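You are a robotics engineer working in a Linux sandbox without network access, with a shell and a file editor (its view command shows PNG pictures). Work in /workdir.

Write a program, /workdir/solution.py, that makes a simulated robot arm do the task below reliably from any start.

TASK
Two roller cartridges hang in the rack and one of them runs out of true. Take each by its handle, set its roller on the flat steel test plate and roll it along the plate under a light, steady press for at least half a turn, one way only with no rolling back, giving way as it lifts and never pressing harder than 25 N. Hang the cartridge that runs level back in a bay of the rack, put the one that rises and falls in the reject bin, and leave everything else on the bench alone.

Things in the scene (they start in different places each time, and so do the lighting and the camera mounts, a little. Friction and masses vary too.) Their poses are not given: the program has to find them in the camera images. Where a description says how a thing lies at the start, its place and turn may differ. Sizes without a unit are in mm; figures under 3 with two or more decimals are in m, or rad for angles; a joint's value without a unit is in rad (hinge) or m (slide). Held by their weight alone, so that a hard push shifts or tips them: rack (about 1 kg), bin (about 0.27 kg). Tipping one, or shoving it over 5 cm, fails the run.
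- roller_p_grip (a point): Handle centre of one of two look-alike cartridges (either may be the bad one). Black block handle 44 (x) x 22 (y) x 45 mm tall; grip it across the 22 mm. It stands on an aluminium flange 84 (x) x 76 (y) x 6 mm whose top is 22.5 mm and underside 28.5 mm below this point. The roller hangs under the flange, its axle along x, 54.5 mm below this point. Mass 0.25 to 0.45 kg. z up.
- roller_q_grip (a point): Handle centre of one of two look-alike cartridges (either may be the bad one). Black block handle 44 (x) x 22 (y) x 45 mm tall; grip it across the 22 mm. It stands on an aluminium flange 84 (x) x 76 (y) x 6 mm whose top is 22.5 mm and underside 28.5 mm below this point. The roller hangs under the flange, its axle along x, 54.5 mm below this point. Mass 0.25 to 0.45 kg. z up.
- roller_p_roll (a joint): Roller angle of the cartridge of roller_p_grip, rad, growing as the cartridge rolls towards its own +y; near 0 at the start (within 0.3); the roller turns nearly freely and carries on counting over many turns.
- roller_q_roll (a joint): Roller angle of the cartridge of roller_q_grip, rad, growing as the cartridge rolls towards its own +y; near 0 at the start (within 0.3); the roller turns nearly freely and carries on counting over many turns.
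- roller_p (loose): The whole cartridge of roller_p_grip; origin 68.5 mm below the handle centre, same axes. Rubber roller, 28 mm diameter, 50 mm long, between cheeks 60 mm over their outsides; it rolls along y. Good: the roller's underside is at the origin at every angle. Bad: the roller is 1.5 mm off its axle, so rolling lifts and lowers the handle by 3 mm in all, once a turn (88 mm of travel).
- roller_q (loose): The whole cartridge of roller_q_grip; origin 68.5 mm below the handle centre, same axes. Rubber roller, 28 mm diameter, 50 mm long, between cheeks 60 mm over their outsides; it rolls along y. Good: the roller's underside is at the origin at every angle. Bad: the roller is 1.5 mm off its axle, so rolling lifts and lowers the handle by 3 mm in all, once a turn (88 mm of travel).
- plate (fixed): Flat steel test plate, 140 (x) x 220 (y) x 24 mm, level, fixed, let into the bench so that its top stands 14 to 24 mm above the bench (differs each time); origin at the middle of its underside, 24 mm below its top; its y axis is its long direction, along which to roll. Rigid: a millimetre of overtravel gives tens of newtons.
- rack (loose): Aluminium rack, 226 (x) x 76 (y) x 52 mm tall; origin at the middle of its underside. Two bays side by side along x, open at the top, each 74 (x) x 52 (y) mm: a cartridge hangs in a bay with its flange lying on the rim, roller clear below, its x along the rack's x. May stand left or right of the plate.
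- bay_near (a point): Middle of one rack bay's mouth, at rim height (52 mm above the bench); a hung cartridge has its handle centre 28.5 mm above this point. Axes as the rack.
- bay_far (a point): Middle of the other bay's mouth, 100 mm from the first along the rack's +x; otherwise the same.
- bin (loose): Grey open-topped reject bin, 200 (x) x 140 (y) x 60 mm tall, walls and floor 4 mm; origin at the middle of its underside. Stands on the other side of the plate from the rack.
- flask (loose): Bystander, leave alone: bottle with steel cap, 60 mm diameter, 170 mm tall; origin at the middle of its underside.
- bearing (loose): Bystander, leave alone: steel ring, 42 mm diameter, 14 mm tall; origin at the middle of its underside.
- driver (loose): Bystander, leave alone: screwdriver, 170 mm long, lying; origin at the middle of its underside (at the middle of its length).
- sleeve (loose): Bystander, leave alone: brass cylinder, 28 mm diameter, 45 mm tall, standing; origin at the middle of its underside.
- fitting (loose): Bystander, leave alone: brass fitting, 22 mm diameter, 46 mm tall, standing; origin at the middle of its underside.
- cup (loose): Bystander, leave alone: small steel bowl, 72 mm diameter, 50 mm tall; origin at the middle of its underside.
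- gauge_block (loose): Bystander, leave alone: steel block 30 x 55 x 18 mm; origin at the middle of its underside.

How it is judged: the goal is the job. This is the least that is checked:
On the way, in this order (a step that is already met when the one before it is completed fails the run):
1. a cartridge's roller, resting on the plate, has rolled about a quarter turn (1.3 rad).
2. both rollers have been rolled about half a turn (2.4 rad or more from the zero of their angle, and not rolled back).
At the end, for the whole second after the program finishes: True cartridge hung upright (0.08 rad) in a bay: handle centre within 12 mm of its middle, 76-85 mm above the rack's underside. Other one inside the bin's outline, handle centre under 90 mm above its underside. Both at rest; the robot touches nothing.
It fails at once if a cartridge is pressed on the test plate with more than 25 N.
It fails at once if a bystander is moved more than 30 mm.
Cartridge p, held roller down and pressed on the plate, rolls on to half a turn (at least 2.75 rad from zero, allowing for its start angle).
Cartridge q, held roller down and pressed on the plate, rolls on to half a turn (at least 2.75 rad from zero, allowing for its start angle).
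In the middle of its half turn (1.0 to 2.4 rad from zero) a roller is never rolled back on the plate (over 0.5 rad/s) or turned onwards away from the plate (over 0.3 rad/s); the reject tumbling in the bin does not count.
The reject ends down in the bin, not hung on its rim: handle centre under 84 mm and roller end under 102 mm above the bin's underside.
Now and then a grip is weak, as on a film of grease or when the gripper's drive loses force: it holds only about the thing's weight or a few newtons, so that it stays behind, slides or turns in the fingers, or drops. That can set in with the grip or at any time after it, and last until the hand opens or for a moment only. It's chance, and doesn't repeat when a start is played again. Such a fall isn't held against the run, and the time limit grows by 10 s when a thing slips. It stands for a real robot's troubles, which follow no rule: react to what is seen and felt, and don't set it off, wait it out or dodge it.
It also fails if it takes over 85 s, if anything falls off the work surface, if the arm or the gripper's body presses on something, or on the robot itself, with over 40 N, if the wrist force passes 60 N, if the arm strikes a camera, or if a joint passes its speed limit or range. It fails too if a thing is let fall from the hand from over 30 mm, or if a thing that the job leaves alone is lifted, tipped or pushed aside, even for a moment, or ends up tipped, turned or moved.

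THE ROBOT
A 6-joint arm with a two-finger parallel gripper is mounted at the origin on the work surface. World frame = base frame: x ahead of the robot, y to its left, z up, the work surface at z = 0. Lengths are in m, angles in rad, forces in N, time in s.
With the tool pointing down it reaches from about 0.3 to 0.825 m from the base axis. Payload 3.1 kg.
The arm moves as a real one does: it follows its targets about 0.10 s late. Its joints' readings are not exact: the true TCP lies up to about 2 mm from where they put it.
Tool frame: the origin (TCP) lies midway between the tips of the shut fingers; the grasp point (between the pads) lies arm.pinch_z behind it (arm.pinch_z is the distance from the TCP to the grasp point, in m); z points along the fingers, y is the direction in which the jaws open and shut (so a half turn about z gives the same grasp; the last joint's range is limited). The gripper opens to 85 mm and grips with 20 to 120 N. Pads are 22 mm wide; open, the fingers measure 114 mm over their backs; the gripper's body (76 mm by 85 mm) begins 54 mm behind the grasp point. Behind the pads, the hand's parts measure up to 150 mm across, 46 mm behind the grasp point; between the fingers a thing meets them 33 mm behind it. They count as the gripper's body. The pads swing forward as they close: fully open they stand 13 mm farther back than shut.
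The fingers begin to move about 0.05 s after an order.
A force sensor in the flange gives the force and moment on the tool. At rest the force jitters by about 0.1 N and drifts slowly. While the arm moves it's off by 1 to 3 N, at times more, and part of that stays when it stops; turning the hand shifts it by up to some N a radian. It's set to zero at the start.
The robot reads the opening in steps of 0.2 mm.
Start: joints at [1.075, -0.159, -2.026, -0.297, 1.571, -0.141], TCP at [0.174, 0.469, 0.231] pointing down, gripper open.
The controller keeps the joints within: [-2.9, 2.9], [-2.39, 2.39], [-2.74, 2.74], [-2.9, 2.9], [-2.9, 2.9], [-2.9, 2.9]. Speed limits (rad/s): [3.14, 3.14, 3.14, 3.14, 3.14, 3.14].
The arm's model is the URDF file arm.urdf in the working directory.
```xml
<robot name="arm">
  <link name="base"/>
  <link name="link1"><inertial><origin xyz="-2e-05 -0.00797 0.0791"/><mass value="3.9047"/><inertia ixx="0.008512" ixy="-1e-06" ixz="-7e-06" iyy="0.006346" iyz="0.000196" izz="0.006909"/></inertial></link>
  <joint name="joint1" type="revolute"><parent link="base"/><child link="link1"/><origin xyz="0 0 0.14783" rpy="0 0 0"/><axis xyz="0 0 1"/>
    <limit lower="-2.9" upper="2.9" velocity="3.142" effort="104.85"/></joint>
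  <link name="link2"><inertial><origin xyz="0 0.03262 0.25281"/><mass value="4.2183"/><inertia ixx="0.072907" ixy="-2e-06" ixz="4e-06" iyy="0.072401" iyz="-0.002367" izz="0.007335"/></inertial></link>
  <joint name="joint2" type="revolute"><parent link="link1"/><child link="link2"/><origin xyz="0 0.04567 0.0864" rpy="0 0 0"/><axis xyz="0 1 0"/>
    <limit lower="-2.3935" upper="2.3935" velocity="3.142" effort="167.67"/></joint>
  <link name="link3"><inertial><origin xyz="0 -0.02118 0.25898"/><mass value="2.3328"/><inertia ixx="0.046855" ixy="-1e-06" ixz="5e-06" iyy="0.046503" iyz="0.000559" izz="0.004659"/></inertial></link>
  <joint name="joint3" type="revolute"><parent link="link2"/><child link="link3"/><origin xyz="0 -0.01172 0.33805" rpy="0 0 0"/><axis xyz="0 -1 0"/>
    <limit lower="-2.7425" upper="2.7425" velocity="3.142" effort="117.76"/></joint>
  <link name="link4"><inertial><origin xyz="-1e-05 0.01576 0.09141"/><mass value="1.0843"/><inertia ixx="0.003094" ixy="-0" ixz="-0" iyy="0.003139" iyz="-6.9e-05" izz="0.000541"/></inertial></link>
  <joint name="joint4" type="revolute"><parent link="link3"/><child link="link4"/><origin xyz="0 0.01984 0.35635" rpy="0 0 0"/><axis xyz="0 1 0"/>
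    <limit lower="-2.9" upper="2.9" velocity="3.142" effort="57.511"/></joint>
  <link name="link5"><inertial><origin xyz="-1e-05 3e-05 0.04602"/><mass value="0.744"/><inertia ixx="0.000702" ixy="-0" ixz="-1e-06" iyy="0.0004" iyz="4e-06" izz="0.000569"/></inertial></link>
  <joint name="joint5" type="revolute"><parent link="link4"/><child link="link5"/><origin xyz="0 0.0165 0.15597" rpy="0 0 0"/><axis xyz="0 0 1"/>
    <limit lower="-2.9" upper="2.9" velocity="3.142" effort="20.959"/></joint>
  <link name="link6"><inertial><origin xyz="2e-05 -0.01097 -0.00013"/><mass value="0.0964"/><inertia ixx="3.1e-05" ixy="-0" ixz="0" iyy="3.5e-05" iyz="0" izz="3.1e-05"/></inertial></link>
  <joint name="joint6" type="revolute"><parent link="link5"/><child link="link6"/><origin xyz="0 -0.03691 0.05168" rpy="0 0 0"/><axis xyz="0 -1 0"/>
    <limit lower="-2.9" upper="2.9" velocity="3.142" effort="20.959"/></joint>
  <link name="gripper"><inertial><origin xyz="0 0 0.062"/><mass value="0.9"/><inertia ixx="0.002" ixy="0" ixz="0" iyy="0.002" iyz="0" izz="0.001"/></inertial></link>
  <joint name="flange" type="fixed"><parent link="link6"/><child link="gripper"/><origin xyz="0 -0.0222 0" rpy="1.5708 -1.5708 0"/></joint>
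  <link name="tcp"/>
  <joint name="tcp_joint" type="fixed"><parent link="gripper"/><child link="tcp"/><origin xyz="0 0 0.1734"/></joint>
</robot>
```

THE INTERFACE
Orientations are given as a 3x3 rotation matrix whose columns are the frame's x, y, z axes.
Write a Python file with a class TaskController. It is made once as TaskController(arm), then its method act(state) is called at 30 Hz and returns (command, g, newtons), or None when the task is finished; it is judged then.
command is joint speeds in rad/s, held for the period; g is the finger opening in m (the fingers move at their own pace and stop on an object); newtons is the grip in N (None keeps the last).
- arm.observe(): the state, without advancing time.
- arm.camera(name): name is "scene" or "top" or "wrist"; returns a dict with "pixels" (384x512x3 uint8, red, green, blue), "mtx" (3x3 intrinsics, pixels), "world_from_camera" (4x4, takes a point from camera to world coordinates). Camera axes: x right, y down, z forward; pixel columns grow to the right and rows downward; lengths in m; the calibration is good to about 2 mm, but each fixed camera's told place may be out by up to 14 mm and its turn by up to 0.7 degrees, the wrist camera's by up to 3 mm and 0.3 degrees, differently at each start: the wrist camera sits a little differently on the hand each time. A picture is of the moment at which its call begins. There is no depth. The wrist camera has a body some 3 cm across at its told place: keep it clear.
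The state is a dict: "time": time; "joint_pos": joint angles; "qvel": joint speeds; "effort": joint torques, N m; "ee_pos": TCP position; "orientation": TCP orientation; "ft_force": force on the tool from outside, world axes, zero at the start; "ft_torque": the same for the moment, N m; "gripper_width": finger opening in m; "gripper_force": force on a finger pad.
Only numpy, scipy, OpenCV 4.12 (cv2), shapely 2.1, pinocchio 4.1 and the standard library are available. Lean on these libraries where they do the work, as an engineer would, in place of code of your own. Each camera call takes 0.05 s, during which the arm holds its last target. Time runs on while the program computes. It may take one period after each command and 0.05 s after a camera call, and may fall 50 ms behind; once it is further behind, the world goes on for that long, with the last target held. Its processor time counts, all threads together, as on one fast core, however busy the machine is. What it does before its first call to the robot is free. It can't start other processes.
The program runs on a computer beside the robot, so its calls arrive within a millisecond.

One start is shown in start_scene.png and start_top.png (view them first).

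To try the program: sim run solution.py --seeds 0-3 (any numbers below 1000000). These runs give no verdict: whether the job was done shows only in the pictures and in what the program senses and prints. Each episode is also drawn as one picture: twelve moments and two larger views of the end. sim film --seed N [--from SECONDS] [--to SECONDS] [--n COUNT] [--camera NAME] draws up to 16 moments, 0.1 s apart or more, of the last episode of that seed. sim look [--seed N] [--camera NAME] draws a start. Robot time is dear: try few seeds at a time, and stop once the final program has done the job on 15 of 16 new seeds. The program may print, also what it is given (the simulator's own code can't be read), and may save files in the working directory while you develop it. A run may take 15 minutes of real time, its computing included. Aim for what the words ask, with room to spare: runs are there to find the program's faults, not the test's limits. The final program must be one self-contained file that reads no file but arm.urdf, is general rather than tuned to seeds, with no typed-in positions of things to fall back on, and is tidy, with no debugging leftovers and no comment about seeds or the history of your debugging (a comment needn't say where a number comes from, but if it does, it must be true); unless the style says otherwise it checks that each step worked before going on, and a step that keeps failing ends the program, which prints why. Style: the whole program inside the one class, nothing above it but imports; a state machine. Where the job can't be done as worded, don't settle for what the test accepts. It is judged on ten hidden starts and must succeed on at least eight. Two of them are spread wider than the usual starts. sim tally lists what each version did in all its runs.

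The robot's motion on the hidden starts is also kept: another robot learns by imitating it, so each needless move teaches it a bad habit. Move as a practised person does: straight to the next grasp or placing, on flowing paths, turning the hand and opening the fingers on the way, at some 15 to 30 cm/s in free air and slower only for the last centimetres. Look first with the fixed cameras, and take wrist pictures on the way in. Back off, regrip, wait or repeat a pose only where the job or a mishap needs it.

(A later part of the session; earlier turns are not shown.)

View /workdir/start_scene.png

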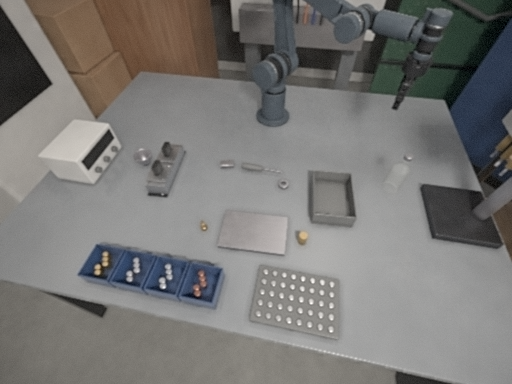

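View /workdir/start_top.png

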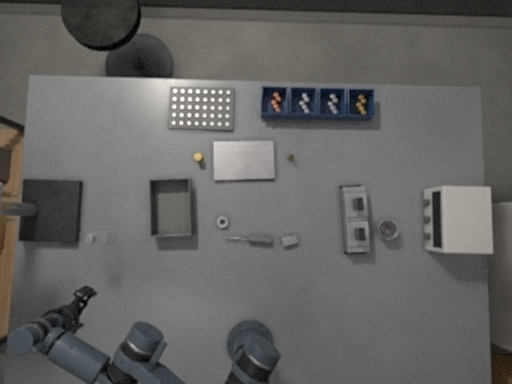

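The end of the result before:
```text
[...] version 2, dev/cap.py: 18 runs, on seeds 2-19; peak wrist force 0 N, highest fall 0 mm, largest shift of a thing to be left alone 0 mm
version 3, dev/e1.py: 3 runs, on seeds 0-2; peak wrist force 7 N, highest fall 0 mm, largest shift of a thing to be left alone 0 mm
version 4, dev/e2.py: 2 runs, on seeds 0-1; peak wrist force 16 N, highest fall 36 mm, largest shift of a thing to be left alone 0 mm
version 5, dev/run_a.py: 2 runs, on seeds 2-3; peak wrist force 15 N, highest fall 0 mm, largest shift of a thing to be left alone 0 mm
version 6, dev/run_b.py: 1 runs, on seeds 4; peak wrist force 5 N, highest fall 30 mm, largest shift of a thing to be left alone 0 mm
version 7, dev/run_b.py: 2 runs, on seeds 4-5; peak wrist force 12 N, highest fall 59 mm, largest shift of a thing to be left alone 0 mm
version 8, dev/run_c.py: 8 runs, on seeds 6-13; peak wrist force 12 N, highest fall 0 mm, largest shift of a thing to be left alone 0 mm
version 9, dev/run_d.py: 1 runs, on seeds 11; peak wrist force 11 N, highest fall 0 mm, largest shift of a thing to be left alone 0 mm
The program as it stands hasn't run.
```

```bash
cd /workdir && cat -n solution.py | sed -n 900,1200p; cat dev/wrap.py dev/ren.py dev/path.py
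```

```text
   900	
   901	    def footprint(self, name, pose):
   902	        corners = np.array([(1, 1), (-1, 1), (-1, -1), (1, -1)]) * self.shapes[name].half
   903	        return Polygon(corners @ pose[:2, :2].T + pose[:2, 3])
   904	
   905	    # ---------------------------------------------------------------- matching shapes to pictures
   906	
   907	    def draw_shapes(self):
   908	        """Edges of each thing, as points with directions, and the blocks that can hide them."""
   909	        def ring(x, y, z, mid=0):
   910	            corners = [(mid + x, y, z), (mid - x, y, z), (mid - x, -y, z), (mid + x, -y, z)]
   911	            return [(corners[i - 1], corners[i]) for i in range(4)]
   912	
   913	        def posts(x, y, low, high, mid=0):
   914	            return [((mid + a, b, low), (mid + a, b, high)) for a, b in product((x, -x), (y, -y))]
   915	
   916	        def cartridge(mid, z):
   917	            x, y = 21.4, 10.4               # the handle's rounded edges look a little inset
   918	            edges = (ring(x, y, z + 22, mid) + ring(x, y, z - 22.5, mid) + posts(x, y, z - 22.5, z + 22, mid)
   919	                     + ring(41.7, 37.7, z - 22.5, mid) + ring(41.7, 37.7, z - 28.5, mid))
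   920	            return edges, [((mid, 0, z - 0.25), (x, y, 22.25)), ((mid, 0, z - 25.5), (41.7, 37.7, 3)),
   921	                           ((mid, 0, z - 48), (30, 13, 19))]
   922	
   923	        def shape(edges, blocks, spacing, half=(0, 0), top=0):
   924	            points, directions = [], []
   925	            for start, end in np.array(edges, float):
   926	                length = np.linalg.norm(end - start)
   927	                count = round(length / spacing)
   928	                points += [start + (end - start) * (i + 0.5) / count for i in range(count)]
   929	                directions += [(end - start) / length] * count
   930	            return SimpleNamespace(points=np.array(points) / 1e3, directions=np.array(directions),
   931	                                   blocks=np.reshape(blocks, (-1, 2, 3)) / 1e3,
   932	                                   half=np.divide(half, 1e3), top=top / 1e3)
   933	
   934	        frame, body = ring(113, 38, 52) + ring(113, 38, 0), [((0, 0, 26), (113, 38, 26))]
   935	        near, far = cartridge(-50, 80.5), cartridge(50, 80.5)
   936	        walls = [((x, 0, 28), (1, 70, 28)) for x in (98, -98)] + [((0, y, 28), (100, 1, 28)) for y in (68, -68)]
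   937	        return {
   938	            "cartridge": shape(*cartridge(0, 0), 5),
   939	            "rack": shape(frame + ring(37, 26, 52, -50) + ring(37, 26, 52, 50), body, 8, (113, 38), 55),
   940	            "loaded rack": shape(frame + near[0] + far[0], body + near[1] + far[1], 9),
   941	            "plate": shape(ring(70, 110, 19), [], 8, (70, 110), 19),
   942	            "bin": shape(ring(98, 68, 60) + ring(96, 66, 4) + ring(100, 70, 0) + posts(98, 68, 0, 60),
   943	                         walls + [((0, 0, 2), (100, 70, 2))], 10, (99, 69), 60),
   944	        }
   945	
   946	    def look(self, camera="wrist"):
   947	        """Take a picture and prepare it for matching."""
   948	        state = self.arm.observe()
   949	        shot = self.arm.camera(camera)
   950	        view = SimpleNamespace(pixels=shot["pixels"], eye=shot["world_from_camera"][:3, 3], screens=[],
   951	                               projection=shot["mtx"] @ np.linalg.inv(shot["world_from_camera"])[:3],
   952	                               hand=self.forward(state["joint_pos"]), cartridges=[], stress=np.zeros(3),
   953	                               full_score=None, open_search=False)
   954	        if camera != "wrist":
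   955	            view.field = self.edge_field(view.pixels, 0.8, 0.012)
   956	            return view
   957	        view.field = cv2.GaussianBlur(self.edge_field(view.pixels, 1.0, 0.02), (0, 0), 1.3)
   958	        reach = state["gripper_width"] / 2 + 0.04
   959	        fingers = [((0, y, 0.02), (0.011, 0.04, 0.037)) for y in (reach, -reach)]
   960	        view.screens = [(view.hand, np.array(fingers + [((0, 0, 0.08), (0.021, 0.07, 0.007))]))]
   961	        if self.held is not None:
   962	            poses = [view.hand @ self.held] + [c.pose for c in self.cartridges if c.hung and c is not self.job]
   963	            view.cartridges = [(pose, self.shapes["cartridge"].blocks + [[0], [0.002]]) for pose in poses]
   964	        return view
   965	
   966	    @staticmethod
   967	    def edge_field(pixels, blur, faint):
   968	        """Per pixel, (cos, sin) of twice the gradient's angle, fading out below slope `faint`."""
   969	        level = cv2.log(cv2.GaussianBlur(pixels.astype(np.float32), (0, 0), blur) + 12)
   970	        gx, gy = cv2.Sobel(level, -1, 1, 0, scale=1 / 8), cv2.Sobel(level, -1, 0, 1, scale=1 / 8)
   971	        mean = np.full((1, 3), 1 / 3, np.float32)
   972	        xx, yy, xy = (cv2.transform(term, mean) for term in (gx * gx, gy * gy, gx * gy))
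   973	        size = np.sqrt(xx + yy)
   974	        scale = (size + 1e-6) * (size + faint)
   975	        return cv2.merge([(xx - yy) / scale, 2 * xy / scale])
   976	
   977	    @staticmethod
   978	    def project(view, points):
   979	        image = points @ view.projection[:, :3].T + view.projection[:, 3]
   980	        return image[..., :2] / image[..., 2:]
   981	
   982	    @staticmethod
   983	    def hidden(view, points, frame, blocks):
   984	        """Which points lie behind one of the blocks, given as (middle, half size) in `frame`."""
   985	        start = ((points - frame[:3, 3]) @ frame[:3, :3])[:, None]
   986	        ray = (view.eye - frame[:3, 3]) @ frame[:3, :3] - start + 1e-9
   987	        middle, spread = (blocks[:, 0] - start) / ray, np.abs((blocks[:, 1] - 3e-4) / ray)
   988	        enters, leaves = (middle - spread).max(2), (middle + spread).min(2)
   989	        return ((enters < leaves) & (leaves > 0) & (enters < 1)).any(1)
   990	
   991	    def visible(self, view, name, pose):
   992	        """Those edge points of a shape that the camera can see, and the weighted field expected at each."""
   993	        shape = self.shapes[name]
   994	        points = shape.points @ pose[:3, :3].T + pose[:3, 3]
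   995	        image = self.project(view, points)
   996	        shown = ((image > 2) & (image < np.array(view.pixels.shape[1::-1]) - 3)).all(1)
   997	        for screen in [(pose, shape.blocks)] + view.screens + (view.cartridges if name != "cartridge" else []):
   998	            shown &= ~self.hidden(view, points, *screen)
   999	        points, image, directions = points[shown], image[shown], shape.directions[shown] @ pose[:3, :3].T
  1000	        run = self.project(view, points + 0.002 * directions) - image
  1001	        weight = np.linalg.norm(run, axis=1)
  1002	        if view.open_search:                # edges that fall on one another count once
  1003	            weight /= np.maximum(np.exp(-cdist(image, image, "sqeuclidean") / 18) @ weight / 3, 1)
  1004	        weight *= (1 + np.abs(directions @ view.stress)) * np.linalg.norm(view.eye - pose[:3, 3])
  1005	        angle = 2 * np.arctan2(run[:, 1], run[:, 0])
  1006	        return shape.points[shown], -np.c_[np.cos(angle), np.sin(angle)] * weight[:, None]
  1007	
  1008	    @staticmethod
  1009	    def offsets(steps, counts, axes=np.eye(3)):
  1010	        """A grid of small shifts and turns along and about `axes`, as (shifts, rotations)."""
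  1011	        ranges = [step * np.arange(-count, count + 1) for step, count in zip(steps, counts)]
  1012	        grid = np.reshape(np.meshgrid(*ranges), (6, -1)).T
  1013	        return grid[:, :3] @ axes.T, Rotation.from_rotvec(grid[:, 3:] @ axes.T).as_matrix()
  1014	
  1015	    @staticmethod
  1016	    def best_of(view, edges, pose, offsets):
  1017	        """The offset pose whose edges lie best along the picture's edges, and its score.
  1018	
  1019	        The score is a share of the visible edges' weight, or of `view.full_score` where
  1020	        that is set, so that a pose gains nothing by hiding edges that do not match.
  1021	        """
  1022	        points, expected = edges
  1023	        if len(points) < 20:
  1024	            return pose, 0.0
  1025	        poses = np.tile(pose, (len(offsets[0]), 1, 1))
  1026	        poses[:, :3, 3] += offsets[0]
  1027	        poses[:, :3, :3] = offsets[1] @ pose[:3, :3]
  1028	        image = np.float32(view.projection @ poses) @ np.float32(np.c_[points, np.ones(len(points))].T)
  1029	        found = cv2.remap(view.field, image[:, 0] / image[:, 2], image[:, 1] / image[:, 2], cv2.INTER_LINEAR)
  1030	        scores = np.einsum("ij,j", found.reshape(len(poses), -1), np.float32(expected.ravel()))
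  1031	        full_score = view.full_score or np.linalg.norm(expected, axis=1).sum()
  1032	        return poses[scores.argmax()], float(scores.max() / full_score)
  1033	
  1034	    def fit(self, view, name, pose, steps, counts, axes=np.eye(3), rounds=3):
  1035	        """Search a grid of poses about `pose`, then close in with ever finer steps."""
  1036	        steps = np.array(steps, float)
  1037	        pose, score = self.best_of(view, self.visible(view, name, pose), pose, self.offsets(steps, counts, axes))
  1038	        for _ in range(rounds):
  1039	            steps /= 2
  1040	            edges = self.visible(view, name, pose)
  1041	            offsets = self.offsets(steps, (steps > 0).astype(int), axes)
  1042	            for _ in range(2):
  1043	                pose, score = self.best_of(view, edges, pose, offsets)
  1044	        return pose, score
  1045	
  1046	    def slide(self, view, name, pose, reach, step=0.004, turn=1):
  1047	        """Fit a thing that stands level, within `reach` of `pose`."""
  1048	        count = round(reach / step)
  1049	        return self.fit(view, name, pose, (step, step, 0, 0, 0, 0.04), (count, count, 0, 0, 0, turn), rounds=2)

import pickle, time as _time
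_Base = TaskController
class _Rec:
    def __init__(s, arm, owner): s.arm=arm; s.o=owner; s.pinch_z=arm.pinch_z
    def observe(s): s.st=s.arm.observe(); return s.st
    def camera(s, n):
        c=s.arm.camera(n); o=s.o
        s.o.pics.append(dict(name=n,shot=c,st=s.st,state=o.state,fits=[],held=o.held,err=o.sight_error,rack=o.rack,plate=o.plate,bin=o.bin,plate_top=o.plate_top,carts=[dict(vars(k)) for k in o.cartridges],job=None if o.job is None else [k is o.job for k in o.cartridges].index(True))); return c
class TaskController(_Base):
    def __init__(s, arm):
        s.log=[]; s.pics=[]; s.t_state=0; s.n_state=Counter(); s.inj_until=-1; s.inj_done=set(); s.saved=False
        _Base.__init__(s, _Rec(arm, s))
    def enter(s, st):
        s.t_state=s.clock; s.n_state[st]+=1; _Base.enter(s, st)
    def fit(s, view, name, pose, *a, **k):
        r=_Base.fit(s, view, name, pose, *a, **k); s.pics[-1]['fits'].append((name,pose,r[0].copy(),r[1])); return r
    def save(s):
        name='data/cap_%d.pkl'%_time.time_ns(); pickle.dump(dict(log=s.log,pics=s.pics),open(name,'wb')); print(name); s.saved=True
    def act(s, st):
        r=_Base.act(s, st)
        s.log.append(dict(st,state=s.state,q_t=s.target.copy(),pose=s.goal-s.way_left(s.clock),f0=s.free_force,take=s.take_up.copy(),hand=s.hand(),squeeze=s.GRIP))
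        if r is None or st['time']>82:
            s.save(); return None
        for i,(state,n,t,dur,op) in enumerate(INJECT):
            if i not in s.inj_done and s.state==state and s.n_state[state]==n and s.clock-s.t_state>=t:
                s.inj_done.add(i); s.inj_until=s.clock+dur; s.inj_op=op; print('inject',state,round(st['time'],2))
        if r[1]>0.025 or (s.clock<s.inj_until and s.inj_op<0.023 and s.state not in('roll','land')and st['gripper_force']<0.01): s.inj_until=-1
        if s.clock<s.inj_until: r=(r[0],s.inj_op,r[2])
        return r
import sys,re,os
seed=None
for l in sys.stdin:
    m=re.match(r'seed (\d+)',l)
    if m: seed=m.group(1)
    m=re.search(r'data/cap_\d+.pkl',l)
    if m: os.rename(m.group(0),'data/%s%s.pkl'%(sys.argv[1],seed))
    else: print(l,end='')
from off import *
from plot import *
ps=[]
for f in sys.argv[1:]:
    d=pickle.load(open(f'data/{f}.pkl','rb'));L=d['log'];A=lambda k:np.array([l[k] for l in L]);t=A('time');H=A('hand')[:,:3,3]
    v=np.gradient(H,t,axis=0);F=A('ft_force')
    ps+=[panel(t,np.c_[np.linalg.norm(v,axis=1)*100,v[:,2]*100,A('gripper_width')*100],f+' speed vz width',W=1300),panel(H[:,1]*1e3,H[:,2]*1e3,'y-z',W=600),panel(t,F,'F',W=1300),panel(H[:,1]*1e3,H[:,0]*1e3,'y-x',W=600)]
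save(ps,out='pics/p0.png')
```

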